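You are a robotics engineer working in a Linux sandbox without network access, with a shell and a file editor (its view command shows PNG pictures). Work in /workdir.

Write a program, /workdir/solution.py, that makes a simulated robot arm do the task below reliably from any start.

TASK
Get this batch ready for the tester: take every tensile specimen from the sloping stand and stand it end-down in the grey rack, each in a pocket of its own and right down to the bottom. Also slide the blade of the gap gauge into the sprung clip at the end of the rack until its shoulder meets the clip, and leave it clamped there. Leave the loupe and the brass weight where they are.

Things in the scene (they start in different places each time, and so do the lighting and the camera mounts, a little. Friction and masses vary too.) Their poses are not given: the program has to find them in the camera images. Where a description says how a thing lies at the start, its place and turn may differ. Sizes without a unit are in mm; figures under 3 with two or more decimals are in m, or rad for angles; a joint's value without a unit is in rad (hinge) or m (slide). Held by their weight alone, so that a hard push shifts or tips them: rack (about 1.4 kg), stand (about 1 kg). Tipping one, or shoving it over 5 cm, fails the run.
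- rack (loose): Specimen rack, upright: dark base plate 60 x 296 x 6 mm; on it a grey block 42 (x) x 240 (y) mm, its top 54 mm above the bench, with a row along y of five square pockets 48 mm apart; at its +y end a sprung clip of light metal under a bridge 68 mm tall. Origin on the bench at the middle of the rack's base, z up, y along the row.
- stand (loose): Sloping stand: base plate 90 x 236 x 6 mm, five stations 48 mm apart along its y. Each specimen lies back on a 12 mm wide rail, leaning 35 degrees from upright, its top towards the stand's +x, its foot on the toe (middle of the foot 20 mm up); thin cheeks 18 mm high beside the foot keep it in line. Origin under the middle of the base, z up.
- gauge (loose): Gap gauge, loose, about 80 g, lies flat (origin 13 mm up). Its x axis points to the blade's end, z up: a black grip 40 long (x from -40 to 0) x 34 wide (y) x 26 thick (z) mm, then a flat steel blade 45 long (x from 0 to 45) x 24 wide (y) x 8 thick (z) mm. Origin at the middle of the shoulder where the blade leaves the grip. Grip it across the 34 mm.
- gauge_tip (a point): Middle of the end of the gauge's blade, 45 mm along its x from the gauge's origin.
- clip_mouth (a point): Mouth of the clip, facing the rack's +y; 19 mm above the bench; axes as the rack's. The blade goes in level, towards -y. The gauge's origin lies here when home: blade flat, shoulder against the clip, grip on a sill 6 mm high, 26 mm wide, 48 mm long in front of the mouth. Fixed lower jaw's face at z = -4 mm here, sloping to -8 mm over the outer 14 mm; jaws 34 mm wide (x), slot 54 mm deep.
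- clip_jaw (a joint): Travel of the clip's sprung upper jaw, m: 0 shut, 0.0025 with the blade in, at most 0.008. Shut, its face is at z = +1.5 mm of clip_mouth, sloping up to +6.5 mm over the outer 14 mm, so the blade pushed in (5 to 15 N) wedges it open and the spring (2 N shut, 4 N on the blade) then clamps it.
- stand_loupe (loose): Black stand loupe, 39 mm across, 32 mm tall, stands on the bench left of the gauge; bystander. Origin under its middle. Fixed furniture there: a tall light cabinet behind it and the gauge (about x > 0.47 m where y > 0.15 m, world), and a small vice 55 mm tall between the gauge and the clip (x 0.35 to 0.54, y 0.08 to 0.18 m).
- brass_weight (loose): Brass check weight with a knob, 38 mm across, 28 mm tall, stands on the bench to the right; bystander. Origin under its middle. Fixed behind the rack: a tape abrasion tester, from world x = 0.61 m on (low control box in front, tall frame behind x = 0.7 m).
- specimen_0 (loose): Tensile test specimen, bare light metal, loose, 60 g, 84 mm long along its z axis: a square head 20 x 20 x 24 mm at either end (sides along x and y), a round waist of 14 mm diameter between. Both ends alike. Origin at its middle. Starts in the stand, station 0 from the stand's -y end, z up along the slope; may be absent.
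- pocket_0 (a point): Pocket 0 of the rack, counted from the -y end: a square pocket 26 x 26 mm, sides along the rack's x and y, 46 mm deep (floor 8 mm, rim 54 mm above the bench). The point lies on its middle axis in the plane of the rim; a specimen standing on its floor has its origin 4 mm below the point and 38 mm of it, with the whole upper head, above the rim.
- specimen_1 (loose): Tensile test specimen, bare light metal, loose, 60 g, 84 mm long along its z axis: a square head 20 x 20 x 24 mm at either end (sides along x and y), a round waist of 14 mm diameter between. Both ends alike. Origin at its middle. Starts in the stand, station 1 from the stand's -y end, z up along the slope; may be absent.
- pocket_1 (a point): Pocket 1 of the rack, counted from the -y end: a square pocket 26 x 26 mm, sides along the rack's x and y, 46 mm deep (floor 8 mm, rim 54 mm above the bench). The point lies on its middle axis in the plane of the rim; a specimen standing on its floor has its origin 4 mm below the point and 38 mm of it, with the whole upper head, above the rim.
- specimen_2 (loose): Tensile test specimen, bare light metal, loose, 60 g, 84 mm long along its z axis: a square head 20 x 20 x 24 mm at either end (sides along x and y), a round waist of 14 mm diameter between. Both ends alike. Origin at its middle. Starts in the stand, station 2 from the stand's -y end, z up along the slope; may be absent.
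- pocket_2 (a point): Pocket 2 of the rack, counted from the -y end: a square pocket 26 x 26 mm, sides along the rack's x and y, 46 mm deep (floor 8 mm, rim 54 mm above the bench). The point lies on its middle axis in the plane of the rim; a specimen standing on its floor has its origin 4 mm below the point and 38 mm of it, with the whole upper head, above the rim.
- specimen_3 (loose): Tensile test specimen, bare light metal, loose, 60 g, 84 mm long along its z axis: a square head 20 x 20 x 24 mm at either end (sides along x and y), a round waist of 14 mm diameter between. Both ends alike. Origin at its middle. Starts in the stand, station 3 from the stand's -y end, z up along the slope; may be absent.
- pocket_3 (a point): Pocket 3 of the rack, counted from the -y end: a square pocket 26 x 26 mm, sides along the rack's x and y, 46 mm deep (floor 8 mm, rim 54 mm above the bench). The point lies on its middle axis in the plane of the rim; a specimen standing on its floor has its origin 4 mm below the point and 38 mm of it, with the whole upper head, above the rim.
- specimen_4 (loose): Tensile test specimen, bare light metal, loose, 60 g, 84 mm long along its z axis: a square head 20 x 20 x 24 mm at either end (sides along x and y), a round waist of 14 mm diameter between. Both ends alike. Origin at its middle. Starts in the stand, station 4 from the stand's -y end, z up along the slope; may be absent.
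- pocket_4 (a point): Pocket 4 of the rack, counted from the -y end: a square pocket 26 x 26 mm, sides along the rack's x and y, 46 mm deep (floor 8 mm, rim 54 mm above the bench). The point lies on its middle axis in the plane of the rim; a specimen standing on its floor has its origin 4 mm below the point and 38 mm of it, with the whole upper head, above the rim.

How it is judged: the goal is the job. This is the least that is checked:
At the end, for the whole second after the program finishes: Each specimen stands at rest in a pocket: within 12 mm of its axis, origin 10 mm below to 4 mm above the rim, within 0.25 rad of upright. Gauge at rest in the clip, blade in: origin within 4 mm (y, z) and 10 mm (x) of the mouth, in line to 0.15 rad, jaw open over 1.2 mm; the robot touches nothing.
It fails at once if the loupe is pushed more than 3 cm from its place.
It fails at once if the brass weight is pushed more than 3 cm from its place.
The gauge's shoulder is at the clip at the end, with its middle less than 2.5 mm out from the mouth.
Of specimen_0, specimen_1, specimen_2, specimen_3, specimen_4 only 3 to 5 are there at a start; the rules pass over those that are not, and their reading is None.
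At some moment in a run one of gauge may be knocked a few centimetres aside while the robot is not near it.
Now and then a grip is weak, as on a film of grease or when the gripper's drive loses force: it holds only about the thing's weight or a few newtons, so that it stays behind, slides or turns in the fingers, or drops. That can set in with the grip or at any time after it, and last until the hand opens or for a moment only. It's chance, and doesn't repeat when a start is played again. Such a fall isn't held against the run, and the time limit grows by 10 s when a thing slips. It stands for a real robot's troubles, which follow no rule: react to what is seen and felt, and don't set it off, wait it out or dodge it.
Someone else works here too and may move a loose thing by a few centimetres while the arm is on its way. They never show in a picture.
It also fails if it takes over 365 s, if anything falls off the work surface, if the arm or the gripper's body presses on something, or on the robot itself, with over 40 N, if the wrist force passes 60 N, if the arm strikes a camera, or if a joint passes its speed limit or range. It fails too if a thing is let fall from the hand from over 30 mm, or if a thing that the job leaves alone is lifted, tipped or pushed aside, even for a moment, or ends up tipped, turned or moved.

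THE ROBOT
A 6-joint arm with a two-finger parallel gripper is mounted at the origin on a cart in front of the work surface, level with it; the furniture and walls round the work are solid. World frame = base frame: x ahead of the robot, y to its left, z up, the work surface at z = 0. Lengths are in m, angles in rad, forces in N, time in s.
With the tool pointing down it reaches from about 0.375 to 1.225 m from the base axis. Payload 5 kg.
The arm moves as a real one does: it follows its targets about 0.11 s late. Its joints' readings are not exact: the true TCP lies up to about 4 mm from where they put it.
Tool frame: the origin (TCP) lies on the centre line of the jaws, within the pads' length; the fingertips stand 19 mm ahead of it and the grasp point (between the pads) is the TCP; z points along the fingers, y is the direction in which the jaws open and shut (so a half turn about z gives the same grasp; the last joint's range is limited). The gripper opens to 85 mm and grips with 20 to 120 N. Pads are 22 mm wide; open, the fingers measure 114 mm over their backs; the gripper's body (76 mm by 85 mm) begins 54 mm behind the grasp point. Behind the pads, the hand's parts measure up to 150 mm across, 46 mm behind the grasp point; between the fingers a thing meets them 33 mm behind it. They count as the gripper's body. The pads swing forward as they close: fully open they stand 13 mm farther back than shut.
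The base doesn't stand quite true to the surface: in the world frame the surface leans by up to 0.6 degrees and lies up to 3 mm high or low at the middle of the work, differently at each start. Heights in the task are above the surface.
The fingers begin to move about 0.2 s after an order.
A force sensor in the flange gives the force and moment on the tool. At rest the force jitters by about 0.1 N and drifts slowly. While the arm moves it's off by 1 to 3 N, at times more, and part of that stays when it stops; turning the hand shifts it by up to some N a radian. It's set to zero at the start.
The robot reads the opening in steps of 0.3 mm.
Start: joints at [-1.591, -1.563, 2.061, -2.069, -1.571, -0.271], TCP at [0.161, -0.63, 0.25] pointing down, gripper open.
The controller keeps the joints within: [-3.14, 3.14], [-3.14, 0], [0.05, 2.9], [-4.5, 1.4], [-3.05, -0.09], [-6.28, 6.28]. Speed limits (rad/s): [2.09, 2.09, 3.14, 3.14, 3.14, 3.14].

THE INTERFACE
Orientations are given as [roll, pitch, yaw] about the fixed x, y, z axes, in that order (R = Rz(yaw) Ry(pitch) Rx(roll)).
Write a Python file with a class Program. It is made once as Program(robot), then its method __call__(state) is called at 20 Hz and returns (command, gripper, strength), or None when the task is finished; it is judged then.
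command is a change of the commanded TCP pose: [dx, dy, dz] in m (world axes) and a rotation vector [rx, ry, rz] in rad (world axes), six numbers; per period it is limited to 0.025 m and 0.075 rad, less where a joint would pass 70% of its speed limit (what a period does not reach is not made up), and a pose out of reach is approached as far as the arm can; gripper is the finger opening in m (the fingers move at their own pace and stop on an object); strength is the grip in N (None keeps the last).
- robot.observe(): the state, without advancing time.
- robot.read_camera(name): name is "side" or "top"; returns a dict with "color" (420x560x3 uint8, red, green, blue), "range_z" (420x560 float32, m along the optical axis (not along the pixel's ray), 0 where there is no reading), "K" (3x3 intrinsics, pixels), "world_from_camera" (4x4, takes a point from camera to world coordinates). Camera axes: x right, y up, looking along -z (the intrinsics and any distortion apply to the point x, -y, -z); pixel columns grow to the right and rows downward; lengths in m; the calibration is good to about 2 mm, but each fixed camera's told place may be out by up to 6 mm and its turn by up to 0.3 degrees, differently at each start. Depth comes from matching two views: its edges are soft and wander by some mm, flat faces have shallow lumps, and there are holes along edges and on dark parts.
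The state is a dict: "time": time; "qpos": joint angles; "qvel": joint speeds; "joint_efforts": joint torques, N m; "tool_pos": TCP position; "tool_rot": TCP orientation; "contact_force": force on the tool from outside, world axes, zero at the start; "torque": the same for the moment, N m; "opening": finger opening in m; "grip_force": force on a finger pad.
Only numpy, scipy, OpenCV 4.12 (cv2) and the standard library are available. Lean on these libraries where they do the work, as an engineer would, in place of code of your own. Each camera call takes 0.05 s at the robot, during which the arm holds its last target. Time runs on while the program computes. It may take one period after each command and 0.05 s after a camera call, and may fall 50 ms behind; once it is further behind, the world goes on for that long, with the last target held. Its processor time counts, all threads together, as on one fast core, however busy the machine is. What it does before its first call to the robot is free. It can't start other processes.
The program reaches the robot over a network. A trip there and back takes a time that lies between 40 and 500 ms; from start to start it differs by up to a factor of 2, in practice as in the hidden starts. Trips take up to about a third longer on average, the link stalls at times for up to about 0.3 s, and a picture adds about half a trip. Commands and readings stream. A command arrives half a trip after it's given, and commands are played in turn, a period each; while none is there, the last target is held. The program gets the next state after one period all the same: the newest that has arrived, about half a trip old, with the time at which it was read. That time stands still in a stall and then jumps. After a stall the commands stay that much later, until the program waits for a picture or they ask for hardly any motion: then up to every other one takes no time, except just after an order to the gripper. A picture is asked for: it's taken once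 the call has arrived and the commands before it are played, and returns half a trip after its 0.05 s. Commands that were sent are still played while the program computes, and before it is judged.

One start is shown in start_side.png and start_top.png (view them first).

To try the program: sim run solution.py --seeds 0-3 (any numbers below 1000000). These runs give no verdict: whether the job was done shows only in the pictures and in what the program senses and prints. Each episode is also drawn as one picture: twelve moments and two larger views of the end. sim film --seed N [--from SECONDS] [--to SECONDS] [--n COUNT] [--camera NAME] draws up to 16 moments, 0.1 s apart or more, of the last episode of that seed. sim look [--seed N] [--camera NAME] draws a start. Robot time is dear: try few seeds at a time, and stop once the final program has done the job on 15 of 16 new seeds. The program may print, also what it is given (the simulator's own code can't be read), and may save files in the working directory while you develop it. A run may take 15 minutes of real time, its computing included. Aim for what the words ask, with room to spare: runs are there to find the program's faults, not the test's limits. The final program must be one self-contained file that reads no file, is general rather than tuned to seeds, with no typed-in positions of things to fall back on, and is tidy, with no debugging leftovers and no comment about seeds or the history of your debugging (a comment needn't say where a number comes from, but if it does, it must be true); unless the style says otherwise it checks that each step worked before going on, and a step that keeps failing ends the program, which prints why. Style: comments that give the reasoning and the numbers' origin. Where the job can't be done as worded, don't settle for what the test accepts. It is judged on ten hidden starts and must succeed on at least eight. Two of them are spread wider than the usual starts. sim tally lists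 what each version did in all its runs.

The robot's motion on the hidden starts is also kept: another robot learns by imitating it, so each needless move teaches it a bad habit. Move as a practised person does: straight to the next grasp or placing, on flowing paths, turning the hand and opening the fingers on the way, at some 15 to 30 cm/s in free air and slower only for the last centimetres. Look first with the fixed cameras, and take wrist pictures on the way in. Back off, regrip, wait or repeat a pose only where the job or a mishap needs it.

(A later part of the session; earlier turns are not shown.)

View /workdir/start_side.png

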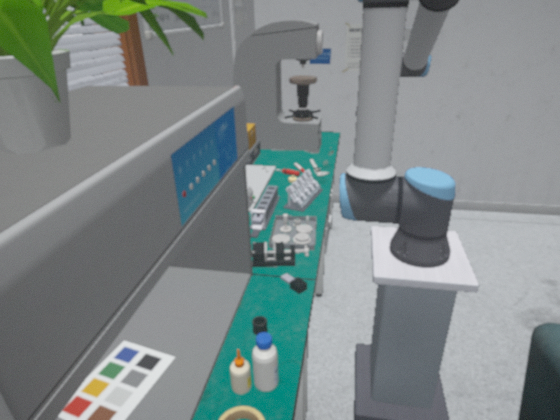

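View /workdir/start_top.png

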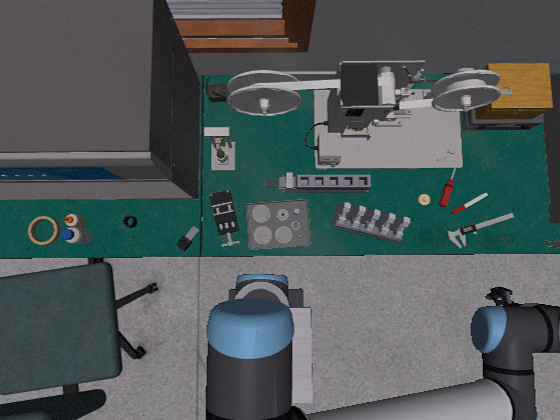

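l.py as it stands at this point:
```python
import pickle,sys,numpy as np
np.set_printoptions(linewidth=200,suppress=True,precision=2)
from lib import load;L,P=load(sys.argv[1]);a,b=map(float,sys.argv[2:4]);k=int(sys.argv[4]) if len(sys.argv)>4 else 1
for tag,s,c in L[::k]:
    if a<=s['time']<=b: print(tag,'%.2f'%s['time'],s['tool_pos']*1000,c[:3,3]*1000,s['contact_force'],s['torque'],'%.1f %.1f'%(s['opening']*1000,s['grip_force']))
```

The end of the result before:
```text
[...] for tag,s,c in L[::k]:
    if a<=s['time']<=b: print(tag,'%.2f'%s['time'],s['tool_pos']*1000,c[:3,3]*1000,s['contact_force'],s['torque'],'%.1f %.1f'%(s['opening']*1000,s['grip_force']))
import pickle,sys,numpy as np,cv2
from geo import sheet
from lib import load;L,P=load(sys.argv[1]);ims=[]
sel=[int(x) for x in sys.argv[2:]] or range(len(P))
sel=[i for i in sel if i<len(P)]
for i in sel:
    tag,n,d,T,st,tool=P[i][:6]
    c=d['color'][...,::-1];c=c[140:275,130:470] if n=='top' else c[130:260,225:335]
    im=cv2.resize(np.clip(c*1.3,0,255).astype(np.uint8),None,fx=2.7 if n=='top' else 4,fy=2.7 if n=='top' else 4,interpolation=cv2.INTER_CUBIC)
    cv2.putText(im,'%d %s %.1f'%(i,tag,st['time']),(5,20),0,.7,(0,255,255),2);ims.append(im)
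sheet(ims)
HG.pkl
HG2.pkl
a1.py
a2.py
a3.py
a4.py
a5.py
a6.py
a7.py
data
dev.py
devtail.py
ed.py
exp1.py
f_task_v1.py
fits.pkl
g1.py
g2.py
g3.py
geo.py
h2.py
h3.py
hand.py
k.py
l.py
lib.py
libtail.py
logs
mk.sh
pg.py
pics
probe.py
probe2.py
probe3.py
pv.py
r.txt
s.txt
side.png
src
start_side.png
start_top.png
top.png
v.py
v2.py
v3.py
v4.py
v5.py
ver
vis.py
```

```bash
cd /workdir; cat libtail.py; cat logs/r5816_3.txt | cut -c1-200 | head -230
```

```bash
cd /workdir; cat logs/r9831_3.txt | cut -c1-260 | grep -v "gap " | head -150; python3 l.py 9831_3 13 15.6
```

```text


import pickle,sys,time
from geo import sheet
np.set_printoptions(linewidth=200,suppress=True,precision=1)
def pic(r):
    p=Picture(r[1],r[2]);p.T=r[3];return p
def show(m,k=4):
    seen=m.picture.color[m.drawing.window];p=m.paint+(1-m.alpha)[...,None]*m.behind
    e=np.full_like(seen,128);e[m.used]+=2*m.error
    return cv2.resize(np.clip(np.hstack([seen*1.3,p*1.3,e]),0,255).astype(np.uint8)[...,::-1],None,fx=k,fy=k,interpolation=cv2.INTER_NEAREST)
def note(*a): print(*[('%.3f'%x if isinstance(x,(float,np.floating)) else x) for x in a])
def load(f):
    L,P=[],[];h=open(f if '/' in f else 'logs/r%s.pkl'%f,'rb')
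    try:
        while 1: a,b=pickle.load(h);L+=a;P+=b
    except EOFError: return L,P
0.3    gap stand 0 3.825
0.3    gap stand 1 4.388
0.3    gap stand 2 3.725
0.3    gap stand 3 45.477
0.3    gap stand 4 41.606
0.3 locate stand [ 407.19 -317.53] -0.062 0.270 1.000 {0, 1, 2}
0.3    gap rack 0 48.946
0.3    gap rack 1 56.513
0.3    gap rack 2 72.030
0.3    gap rack 3 66.226
0.3    gap rack 4 62.549
0.3 locate rack [ 551.02 -184.52] 0.045 0.313 1.000 set()
0.3 gauge [433.34 243.2 ] -0.300 0.211 1.000 0.982
0.3    gauge shades 44.321 152.823
0.3 register [-1.91 -0.56  0.79] 0.152
0.3 register [-0.78 -0.24  0.14] 0.427
0.3 register [ 0.67 -0.27  0.52] 0.248
0.3 TAG fetch 0
4.0 hand top [-0.71 -7.78  2.34] 0.354 0.335
4.5 hand side [ 0.52 -0.12  0.48] 0.274 0.899
4.5    in_place [ 0.44 -0.06  0.22] 0.155 0.927
4.5    in_place [-0.17  0.06 -0.18] 0.416 0.953
4.5    gap stand 0 3.222
4.5    gap stand 1 5.097
4.5    gap stand 2 5.236
4.5    gap stand 3 50.170
4.5    gap stand 4 44.267
5.6 TAG carry
6.2 gripped 19.584 26.271
At 6 s: weak grip, gripping again
8.0 gripped 19.584 24.675
9.6 TAG inhand 24.513
10.2 hand side [-1.01 -0.63  1.19] 0.157 0.770
10.2    in_place [-0.18  0.04 -0.15] 0.407 0.954
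10.2    hang 9.917 3.026 6 4
10.2 TAG insert
At 12 s: the specimen did not go in
At 13 s: the specimen did not go in
At 14 s: the specimen did not go in
At 15 s: the specimen did not go in
At 17 s: the specimen did not go in
17.9 TAG inhand 24.513
18.5 hand side [-0.39 -0.02 -0.15] 0.144 0.780
18.5    in_place [10.22  4.42 -4.36] 0.446 0.822
18.9    gap rack 0 -413.551
18.9    gap rack 1 -396.395
18.9    gap rack 2 75.063
18.9    gap rack 3 65.312
18.9    gap rack 4 67.512
18.9 locate rack [ 560.07 -171.39] 0.045 0.284 0.717 set()
18.9    in_place [-0.28 -0.06  0.  ] 0.442 0.834
18.9    hang 5.490 4.588 2 4
18.9 TAG insert
At 20 s: the specimen did not go in
23.5 TAG fetch 1
25.3 hand side [ 1.52  0.39 -0.53] 0.286 0.853
25.3    in_place [ 0.4   0.17 -0.28] 0.147 0.910
25.3    in_place [-0.43 -0.09 -0.01] 0.446 0.837
26.1 TAG carry
26.9 gripped 19.584 26.318
At 27 s: weak grip, gripping again
28.8 gripped 19.584 24.604
30.4 TAG inhand 24.431
31.0 hand side [-0.61 -0.32  0.52] 0.257 0.770
31.0    in_place [-0.08 -0.07  0.09] 0.447 0.855
31.0    hang 10.014 8.361 2 2
31.0 TAG insert
34.0 TAG fetch 2
35.7 hand side [ 1.57  0.47 -0.67] 0.347 0.854
35.7    in_place [ 0.4   0.1  -0.14] 0.139 0.916
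35.7    in_place [-0.28 -0.16  0.19] 0.441 0.850
36.7 TAG carry
37.2 gripped 19.584 26.422
38.8 TAG inhand 26.257
39.4 hand side [-1.06 -0.34  0.3 ] 0.275 0.688
39.4    in_place [-0.79 -0.16 -0.01] 0.441 0.799
39.4    hang 5.566 4.929 -2 -2
39.4 TAG insert
42.6    in_place [33.72 -6.48  2.22] 0.214 1.000
42.6 gauge [456.3  286.89] 0.041 0.261 1.000 1.346
42.6    gauge shades 43.535 158.011
42.8 TAG gauge
42.8 gauge grasp True 0 0.048
46.1 hand side [ 3.57  2.07 -1.92] 0.295 0.739
46.1    in_place [-0.31 -0.16  0.13] 0.255 0.899
46.9 TAG gcarry
47.5 gripped 33.184 40.536
50.1 TAG ingauge 39.672
50.7    in_place [-6.83 -1.01 -0.88] 0.413 0.410
51.1    gap rack 0 4.067
51.1    gap rack 1 6.242
51.1    gap rack 2 9.454
51.1    gap rack 3 68.401
51.1    gap rack 4 60.719
51.1 locate rack [ 559.91 -171.67] 0.043 0.398 0.963 {0, 1, 2}
51.1    in_place [-6.53 -0.92 -0.93] 0.404 0.408
51.1    hang 16.465 11.781 -30 16
57.5 TAG touch
57.5 touch True 0.552 39.672
At 58 s: the gauge may not sit true in the hand, and was put down
59.4 TAG survey
60.0    gap rack 0 4.867
60.0    gap rack 1 6.492
60.0    gap rack 2 14.144
60.0    gap rack 3 70.290
60.0    gap rack 4 66.828
60.0 locate rack [ 559.94 -171.52] 0.043 0.563 0.990 {0, 1}
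60.0    gap stand 0 43.040
60.0    gap stand 1 37.799
60.0    gap stand 2 40.977
60.0    gap stand 3 43.509
60.0    gap stand 4 44.148
60.0 locate stand [ 407.45 -317.66] -0.060 0.239 1.000 set()
60.0 gauge out 15.000 16.503 [3505. 3510. 3515. 3518. 3516. 3520. 3518. 3521.]
60.0 gauge [549.71  39.37] -1.566 0.374 1.000 0.474
60.0    gauge shades 40.330 155.366
60.0    stray 103 -240.447 [ 563.13 -200.68   51.66] [86.44 -0.46] 105
60.0    stray 103 -231.813 [ 562.15 -201.39   51.5 ] [253.02  -0.92] 109
60.0    stray 103 -255.549 [ 559.34 -200.69   49.81] [173.92  -8.26] 97
60.0    stray 68 -23.444 [645.69 123.27  68.93] [21.97 13.4 ] 96
60.0    stray 68 -19.538 [647.12 122.48  81.74] [199.32 -15.03] 109
60.0    stray 68 6.030 [653.13 123.56  72.51] [119.72   2.84] 104
60.0    stray 62 -29.906 [562.15 -28.9   34.67] [295.35  46.78] 91
60.0    stray 62 -32.421 [561.37 -28.48  35.65] [295.9   45.74] 125
60.0    stray 62 -34.099 [555.07 -29.28  36.01] [279.23  44.07] 116
60.0    stray colour [-2.81  1.73  0.  ] -0.032 1.004
60.0 TAG stray
60.0 plan [ 560.8  -199.55   82.39] [-0.14  0.02 -0.99] 2
70.4 gripped 20.944 30.191
74.3 TAG inhand 29.963
74.9 hand side [-0.82 -0.66  1.25] 0.319 0.682
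74.9    in_place [-0.52 -0.08 -0.07] 0.435 0.805
74.9    hang 11.874 7.188 6 6
At 75 s: the specimen's foot is 10 mm off in the hand
74.9 TAG insert
At 78 s: the specimen did not go in
84.9    in_place [-0.35 -0.13 -0.07] 0.375 1.000
85.0 TAG gauge
85.0 gauge grasp True 0 0.048
88.5 TAG gcarry
89.2 gripped 33.184 40.584
91.5 TAG touch
91.5 touch True 0.155 40.144
92.8    stroke
 [[ 57.   57.   57.   56.9  56.9  56.9  56.9  56.9  57.   57.   57.   57.   56.9  56.6  55.1  51.6  47.5  41.1  35.5  29.   22.7  18.7  15.3  13.4  11.2   9.2   7.6]
 [  0.5   0.5   0.7   0.8   0.9   1.1   1.3   1.3  -0.2  -0.2  -0.4  -0.4  -0.3  -0.2  -0.2   1.1   1.4   1.4   1.5   1.    1.1   0.8   1.    1.1   1.1   1.1   0.9]
 [ -9.1 -10.4 -11.  -12.4 -15.5 -19.9 -19.9 -18.1  -1.9   0.3   0.6   1.    1.1   1.    0.3   0.3   0.3   0.6   1.8   2.3   4.6   5.6   5.3   5.3   4.4   4.4   5.3]]
94.8 TAG survey
95.4    gap rack 0 4.933
95.4    gap rack 1 14.542
95.4    gap rack 2 13.659
95.4    gap rack 3 66.479
95.4    gap rack 4 62.170
95.4 locate rack [ 560.35 -175.02] 0.046 0.500 1.000 {0, 2}
95.4    gap stand 0 39.219
95.4    gap stand 1 41.213
95.4    gap stand 2 43.126
95.4    gap stand 3 43.880
95.4    gap stand 4 44.173
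95.4 locate stand [ 407.44 -317.63] -0.060 0.243 1.000 set()
95.4 gauge out 2.000 -1.604 [3672. 3685. 3708. 3722. 3730. 3740. 3737. 3729.]
95.4    stray 79 -208.853 [ 560.47 -253.38   45.75] [283.51  -0.17] 131
95.4    stray 79 -199.912 [ 563.17 -253.64   48.43] [149.07   6.38] 133
95.4    stray 79 -206.250 [ 560.67 -250.64   43.57] [268.07   4.46] 129
95.4    stray 71 -68.880 [543.67 -31.28  40.78] [256.76  58.96] 128
95.4    stray 71 -70.850 [543.41 -30.2   38.43] [255.4   63.76] 137
95.4    stray 71 -33.852 [556.35 -21.57  34.18] [283.95  68.36] 77
95.4    stray 19 22.463 [547.22 -57.41  36.16] [ 9.38 37.78] 156
95.4    stray 19 19.898 [547.71 -57.28  37.46] [10.26 33.35] 97
95.4    stray 19 20.384 [547.65 -57.49  37.09] [10.42 34.39] 128
95.4    stray colour [3.33 1.7  0.  ] -0.177 1.095
At 95 s: the gauge is not home in the clip
95.4 TAG stray
95.4 plan [ 563.8  -251.59   75.81] [ 0. -0. -1.] 1
106.0 gripped 19.584 34.356
108.5 TAG inhand 34.220
109.1 hand side [-0.46 -0.3   0.54] 0.259 0.764
109.1    in_place [ 0.11  0.11 -0.17] 0.509 0.820
109.1    hang 4.572 3.561 -2 -2
109.1 TAG insert
116.5 TAG gauge
116.5 gauge grasp True 0 0.048
120.9 gripped 33.184 40.407
123.4 TAG survey
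124.0    gap rack 0 7.432
124.0    gap rack 1 6.299
124.0    gap rack 2 11.919
124.0    gap rack 3 60.349
124.0    gap rack 4 68.469
124.0 locate rack [ 560.16 -179.81] 0.046 0.441 1.000 {0, 1, 2}
124.0    gap stand 0 42.451
124.0    gap stand 1 37.121
124.0    gap stand 2 40.358
124.0    gap stand 3 42.651
124.0    gap stand 4 44.011
124.0 locate stand [ 407.49 -317.62] -0.060 0.241 1.000 set()
124.0 gauge out 2.000 -2.356 [3812. 3820. 3834. 3848. 3854. 3854. 3849. 3836.]
At 124 s: the gauge is not home in the clip
124.0 TAG gauge
124.0 gauge grasp True 0 0.048
127.1 gripped 33.184 40.993
129.5 TAG survey
130.1    gap rack 0 6.655
130.1    gap rack 1 8.411
130.1    gap rack 2 14.391
130.1    gap rack 3 65.557
130.1    gap rack 4 64.657
130.1 locate rack [ 560.29 -184.29] 0.046 0.460 0.990 {0, 1}
130.1    gap stand 0 42.141
130.1    gap stand 1 41.669
130.1    gap stand 2 40.732
130.1    gap stand 3 41.932
130.1    gap stand 4 47.949
130.1 locate stand [ 407.48 -317.63] -0.060 0.241 1.000 set()
130.1 gauge out 2.000 -2.648 [3720. 3737. 3753. 3769. 3783. 3789. 3777. 3763.]
130.1    stray 80 -193.181 [ 562.9  -213.34   45.76] [88.18 -3.34] 102
130.1    stray 80 -193.955 [ 562.51 -214.44   47.4 ] [267.36  -0.09] 103
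130.1    stray 80 -190.746 [ 562.67 -214.47   45.49] [175.     0.27] 107
130.1    stray 67 -64.018 [545.12 -39.93  39.57] [266.73  64.39] 105
130.1    stray 67 -63.921 [545.52 -40.16  39.41] [266.23  63.94] 111
130.1    stray 67 -64.810 [545.37 -39.71  40.6 ] [263.69  59.17] 126
130.1    stray 15 -28.037 [ 556.4  -311.38   44.12] [19.45 10.64] 117
130.1    stray 15 -18.092 [ 557.73 -309.76   47.79] [222.59  -4.25] 76
130.1    stray 15 -32.756 [ 561.81 -312.31   48.49] [93.35  7.21] 104
130.1    stray colour [-1.05  2.72  0.  ] 0.108 1.113
At 130 s: the gauge is not home in the clip
130.1 TAG stray
130.1 plan [ 561.45 -211.67   77.43] [ 0. -0. -1.] 2
140.6 gripped 19.584 34.232
143.2 TAG inhand 34.034
```

```text
0.3 locate stand [ 429.86 -384.82] 0.028 0.261 1.000 {2, 3, 4}
0.3 locate rack [ 551.34 -300.54] -0.041 0.236 1.000 set()
0.3 gauge [434.86 287.6 ] 0.088 0.236 1.000 0.400
0.3    gauge shades 38.855 125.701
0.3 register [ 2.57  1.36 -2.29] 0.253
0.3 register [-1.19 -0.28  0.04] 0.465
0.3 register [ 0.31 -0.93  1.26] 0.399
0.3 TAG fetch 2
4.1 hand top [-0.29 -4.53  1.29] 0.528 0.310
4.5 hand side [1.41 0.12 0.28] 0.363 0.895
4.5    in_place [ 0.57  0.27 -0.43] 0.238 1.000
4.5    in_place [-0.41  0.06 -0.32] 0.446 1.000
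5.7 TAG carry
6.3 gripped 19.584 24.908
7.9 TAG inhand 24.739
8.5 hand side [-1.87 -0.83  1.41] 0.161 0.775
8.5    in_place [-0.4   0.06 -0.29] 0.446 1.000
8.5    hang 6.210 5.656 2 4
8.5 TAG insert
11.6 TAG fetch 0
13.4 hand side [ 1.7   0.26 -0.02] 0.232 0.832
13.4    in_place [ 0.14  0.08 -0.13] 0.301 1.000
13.4    in_place [-0.5   0.03 -0.28] 0.486 1.000
14.3 TAG carry
14.9 gripped 10.880 20.127
At 15 s: the fingers did not close on the thing
16.8 TAG survey
17.3 locate rack [ 551.32 -300.54] -0.041 0.241 1.000 {0}
17.3 locate stand [ 429.7  -384.12] 0.031 0.256 1.000 {3, 4}
17.3 gauge out 3.000 26.259 [3640. 3642. 3644. 3654. 3665. 3665. 3670. 3664.]
17.3 gauge [379.75 310.99] 0.400 0.234 1.000 0.661
17.3    gauge shades 38.878 127.032
17.3 TAG fetch 3
20.0 hand side [0.06 0.   0.02] 0.331 0.839
20.0    in_place [ 0.17  0.28 -0.57] 0.212 0.996
20.0    in_place [-0.45  0.09 -0.38] 0.462 0.989
20.9 TAG carry
21.6 gripped 19.584 24.953
23.1 TAG inhand 24.740
23.8 hand side [-1.24 -0.4   0.43] 0.172 0.785
23.8    in_place [-0.43  0.14 -0.48] 0.556 0.991
23.8    hang 5.354 3.877 2 -2
23.8 TAG insert
26.9 TAG fetch 4
28.5 hand side [ 1.61  0.38 -0.28] 0.361 0.823
28.5    in_place [ 0.21  0.44 -0.9 ] 0.254 1.000
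28.5    in_place [-0.3   0.1  -0.35] 0.486 0.924
29.5 TAG carry
30.1 gripped 19.584 24.966
31.7 TAG inhand 24.736
32.3 hand side [-1.46 -0.3  -0.03] 0.188 0.783
32.3    in_place [-0.37  0.03 -0.23] 0.471 0.972
32.3    hang 9.527 8.929 2 14
32.3 TAG insert
35.2    in_place [ 0.15 -0.07 -0.01] 0.237 1.000
35.3 TAG gauge
35.3 gauge grasp True 0 0.048
39.1 hand side [-0.16  1.38 -1.91] 0.388 0.750
39.1    in_place [ 2.19  1.03 -0.81] 0.257 0.882
40.0 TAG gcarry
40.5 gripped 33.184 40.290
43.4 TAG ingauge 39.627
44.1    in_place [-0.99 -0.49  0.57] 0.413 0.639
44.1    hang 18.952 8.900 -22 16
56.8 TAG touch
56.8 touch True 8.691 39.627
At 57 s: the gauge may not sit true in the hand, and was put down
58.9 TAG survey
59.4 locate rack [ 551.09 -300.29] -0.041 0.394 1.000 {0, 1, 2}
59.4 locate stand [ 430.01 -384.06] 0.027 0.234 1.000 set()
59.4 gauge out 18.000 17.207 [3511. 3521. 3533. 3542. 3538. 3531. 3535. 3539.]
59.4 gauge [557.61 -86.27] -1.665 0.233 1.000 1.265
59.4    gauge shades 42.520 127.523
59.4 TAG gauge
59.4 gauge grasp True 0 0.048
62.5 TAG gcarry
63.1 gripped 33.184 38.526
65.4 TAG touch
65.4 touch True 0.139 40.326
66.7    stroke
 [[ 56.9  56.9  56.9  56.9  56.8  56.8  56.8  56.9  57.   57.   57.   57.   56.9  56.2  54.1  51.1  47.2  38.8  34.4  26.2  22.   17.7  15.8  13.   10.9   8.9   7. ]
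 [  1.    1.1   1.1   1.4   1.6   2.    2.   -0.1  -0.1   0.1   0.4   0.2   0.4   0.7   0.7   0.8   0.8   1.2   2.    2.    1.    0.8   0.9   0.9   1.2   1.2   1.2]
 [ -9.5 -10.4 -11.3 -13.2 -16.1 -19.6 -19.6  -3.2  -1.3   0.6   0.7   0.8   0.7   0.3   0.3   1.1   1.3   1.4   3.8   4.5   5.    5.2   5.    5.2   5.    5.2   5. ]]
69.1 TAG survey
69.7 locate rack [ 551.22 -305.17] -0.041 0.321 1.000 {0, 1, 2}
69.7 locate stand [ 430.03 -384.12] 0.027 0.235 1.000 set()
69.7 gauge out 2.000 0.989 [3731. 3755. 3776. 3779. 3788. 3798. 3794. 3790.]
At 70 s: the gauge is not home in the clip
69.7 TAG gauge
69.7 gauge grasp True 0 0.048
73.1 gripped 33.184 40.685
76.0 TAG survey
76.5 locate rack [ 550.74 -309.34] -0.040 0.312 1.000 {0, 1, 2}
76.5 locate stand [ 430.01 -384.05] 0.027 0.235 1.000 set()
76.5 gauge out 0.000 2.582 [3785. 3793. 3813. 3821. 3815. 3811. 3802. 3791.]
Done: 3 specimens in the rack, the gauge in the clip.
fetch 13.42 [ 481.7 -475.8  117.8] [ 481.1 -475.8  117.2] [-2.2  1.9 -0.1] [ 0.1 -1.1 -0. ] 34.0 0.0
fetch 13.47 [ 481.7 -475.8  117.8] [ 480.1 -475.8  115.9] [-2.1  2.   0.2] [ 0.1 -1.1 -0. ] 34.0 0.0
fetch 13.52 [ 481.7 -475.8  117.9] [ 478.3 -475.8  113.7] [-2.3  1.8  0.2] [ 0.1 -1.1 -0. ] 34.0 0.0
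fetch 13.57 [ 481.7 -475.8  117.9] [ 476.  -475.9  110.7] [-2.   2.   0.3] [ 0.1 -1.1  0. ] 34.0 0.0
fetch 13.61 [ 481.7 -475.8  117.9] [ 473.4 -475.9  107.2] [-2.1  2.3 -0. ] [ 0.1 -1.1  0. ] 34.0 0.0
fetch 13.67 [ 481.7 -475.8  117.9] [ 470.7 -476.   103.6] [-1.8  2.   0.1] [ 0.1 -1.1 -0. ] 34.0 0.0
fetch 13.72 [ 481.6 -475.8  117.8] [ 468.1 -476.    99.9] [-2.2  1.8 -0.1] [ 0.1 -1.1 -0. ] 34.0 0.0
fetch 13.78 [ 481.4 -475.9  117.5] [ 465.5 -476.    96.3] [-1.7  2.2  0.3] [ 0.1 -1.1 -0. ] 34.0 0.0
fetch 13.81 [ 481.1 -475.9  117.1] [ 462.9 -476.1   92.6] [-1.6  1.6  0.9] [ 0.1 -1.1  0. ] 34.0 0.0
fetch 13.88 [ 479.8 -475.9  115.5] [ 460.4 -476.1   88.9] [-2.3  2.2  0.3] [ 0.1 -1.1 -0. ] 34.0 0.0
fetch 13.93 [ 478.1 -476.   113.4] [ 457.9 -476.2   85.3] [-1.9  1.3 -0.4] [ 0.  -1.1 -0. ] 34.0 0.0
fetch 13.97 [ 476.  -476.   110.6] [ 455.7 -476.2   82.1] [-1.7  2.2 -0.1] [ 0.1 -1.1  0. ] 34.0 0.0
fetch 14.02 [ 473.9 -476.   107.9] [ 453.9 -476.2   79.6] [-2.1  1.3 -0.1] [ 0.1 -1.1 -0. ] 34.0 0.0
fetch 14.07 [ 471.4 -476.   104.4] [ 452.8 -476.3   77.9] [-2.7  1.5  0.4] [ 0.1 -1.1  0. ] 34.0 0.0
fetch 14.12 [ 468.4 -476.   100.2] [ 452.2 -476.3   77.2] [-2.8  2.4  0.4] [ 0.1 -1.1  0. ] 34.0 0.0
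fetch 14.18 [ 465.8 -476.    96.6] [ 452.1 -476.3   76.9] [-2.7  1.6  0.7] [ 0.1 -1.1  0. ] 34.0 0.0
fetch 14.22 [ 463.4 -476.1   93.2] [ 452.  -476.3   76.9] [-3.6  2.2  0.8] [ 0.1 -1.1  0. ] 34.0 0.0
carry 14.28 [ 461.  -476.1   89.7] [ 452.  -476.3   76.9] [-2.9  1.7  0.7] [ 0.1 -1.1  0. ] 34.0 0.0
carry 14.32 [ 458.6 -476.2   86.3] [ 452.  -476.3   76.9] [-3.1  1.6 -0.1] [ 0.1 -1.1  0. ] 34.0 0.0
carry 14.38 [ 456.4 -476.2   83.2] [ 452.  -476.3   76.9] [-1.8  1.5 -0.6] [ 0.1 -1.1  0. ] 34.0 0.0
carry 14.42 [ 454.9 -476.2   81. ] [ 452.  -476.3   76.9] [-2.1  2.1 -0.5] [ 0.1 -1.1  0. ] 34.0 0.0
carry 14.45 [ 453.9 -476.2   79.6] [ 452.  -476.3   76.9] [-2.6  1.8 -1.5] [ 0.1 -1.1 -0. ] 34.0 0.0
carry 14.52 [ 452.7 -476.1   77.9] [ 452.  -476.3   76.9] [-3.   1.8 -0.3] [ 0.1 -1.1  0. ] 34.0 0.0
carry 14.57 [ 452.3 -476.2   77.3] [ 452.  -476.3   76.9] [-2.2  1.8 -0.1] [ 0.1 -1.1 -0. ] 34.0 0.0
carry 14.62 [ 452.1 -476.2   77. ] [ 452.  -476.3   76.9] [-2.3  1.8  0. ] [ 0.1 -1.1 -0. ] 34.0 0.0
carry 14.68 [ 452.1 -476.2   76.9] [ 452.  -476.3   76.9] [-2.8  1.7  0.1] [ 0.  -1.1  0. ] 34.0 0.0
carry 14.72 [ 452.  -476.2   76.9] [ 452.  -476.3   76.9] [-2.5  1.8  0.3] [ 0.1 -1.1  0. ] 34.0 0.0
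carry 14.78 [ 452.  -476.3   76.9] [ 452.  -476.3   76.9] [-2.5  1.7  0.3] [ 0.1 -1.1  0. ] 29.4 0.0
carry 14.80 [ 452.  -476.3   76.9] [ 452.  -476.3   76.9] [-2.2  1.7  0.2] [ 0.1 -1.1  0. ] 25.6 0.0
carry 14.87 [ 452.  -476.3   76.9] [ 452.  -476.3   76.9] [-2.7  1.6  0.3] [ 0.1 -1.1  0. ] 15.8 0.0
carry 14.93 [ 452.1 -476.3   76.9] [ 452.  -476.3   76.9] [-2.5  2.2  1.8] [ 0.2 -0.8 -0.1] 10.9 20.1
carry 14.96 [ 452.1 -476.3   76.9] [ 452.  -476.3   76.9] [-2.   1.5  0.9] [ 0.1 -0.9 -0. ] 10.9 20.0
carry 15.03 [ 452.1 -476.3   76.9] [ 452.  -476.3   76.9] [-2.5  1.8  1. ] [ 0.1 -0.9  0. ] 10.9 19.9
carry 15.07 [ 452.1 -476.3   76.9] [ 452.  -476.3   76.9] [-2.3  1.7  0.9] [ 0.1 -0.9  0. ] 10.9 19.9
carry 15.12 [ 452.1 -476.3   76.9] [ 452.  -476.3   76.9] [-2.3  1.6  1.1] [ 0.1 -0.9  0. ] 10.9 19.9
carry 15.16 [ 452.1 -476.3   76.9] [ 452.  -476.3   76.9] [-2.4  1.5  1.2] [ 0.1 -0.9 -0. ] 10.9 19.9
carry 15.21 [ 452.1 -476.3   76.9] [ 452.  -476.3   76.9] [-2.5  1.6  0.9] [ 0.1 -0.9 -0. ] 10.9 19.9
carry 15.22 [ 452.1 -476.3   76.9] [ 452.  -476.3   76.9] [-2.1  1.6  1. ] [ 0.1 -0.9  0. ] 10.9 19.9
carry 15.32 [ 452.1 -476.3   76.9] [ 452.  -476.3   76.9] [-2.4  1.8  1. ] [ 0.1 -0.9  0. ] 10.9 19.9
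carry 15.38 [ 452.1 -476.3   76.9] [ 452.  -476.3   76.9] [-2.8  1.8  1. ] [ 0.1 -0.9 -0. ] 10.9 19.9
carry 15.43 [ 452.  -476.3   76.9] [ 452.  -476.3   77.4] [-2.4  1.8 -0. ] [ 0.1 -1.1 -0. ] 14.4 0.0
carry 15.47 [ 452.  -476.3   76.9] [ 452.  -476.3   79.5] [-2.1  1.7 -0.3] [ 0.1 -1.1  0. ] 21.8 0.0
carry 15.52 [ 452.  -476.3   76.9] [ 452.  -476.3   84.3] [-2.3  2.2 -0. ] [ 0.1 -1.1 -0. ] 28.0 0.0
carry 15.56 [ 452.  -476.3   76.9] [ 452.  -476.4   92.5] [-2.3  1.8  0.3] [ 0.1 -1.1 -0. ] 33.2 0.0
```

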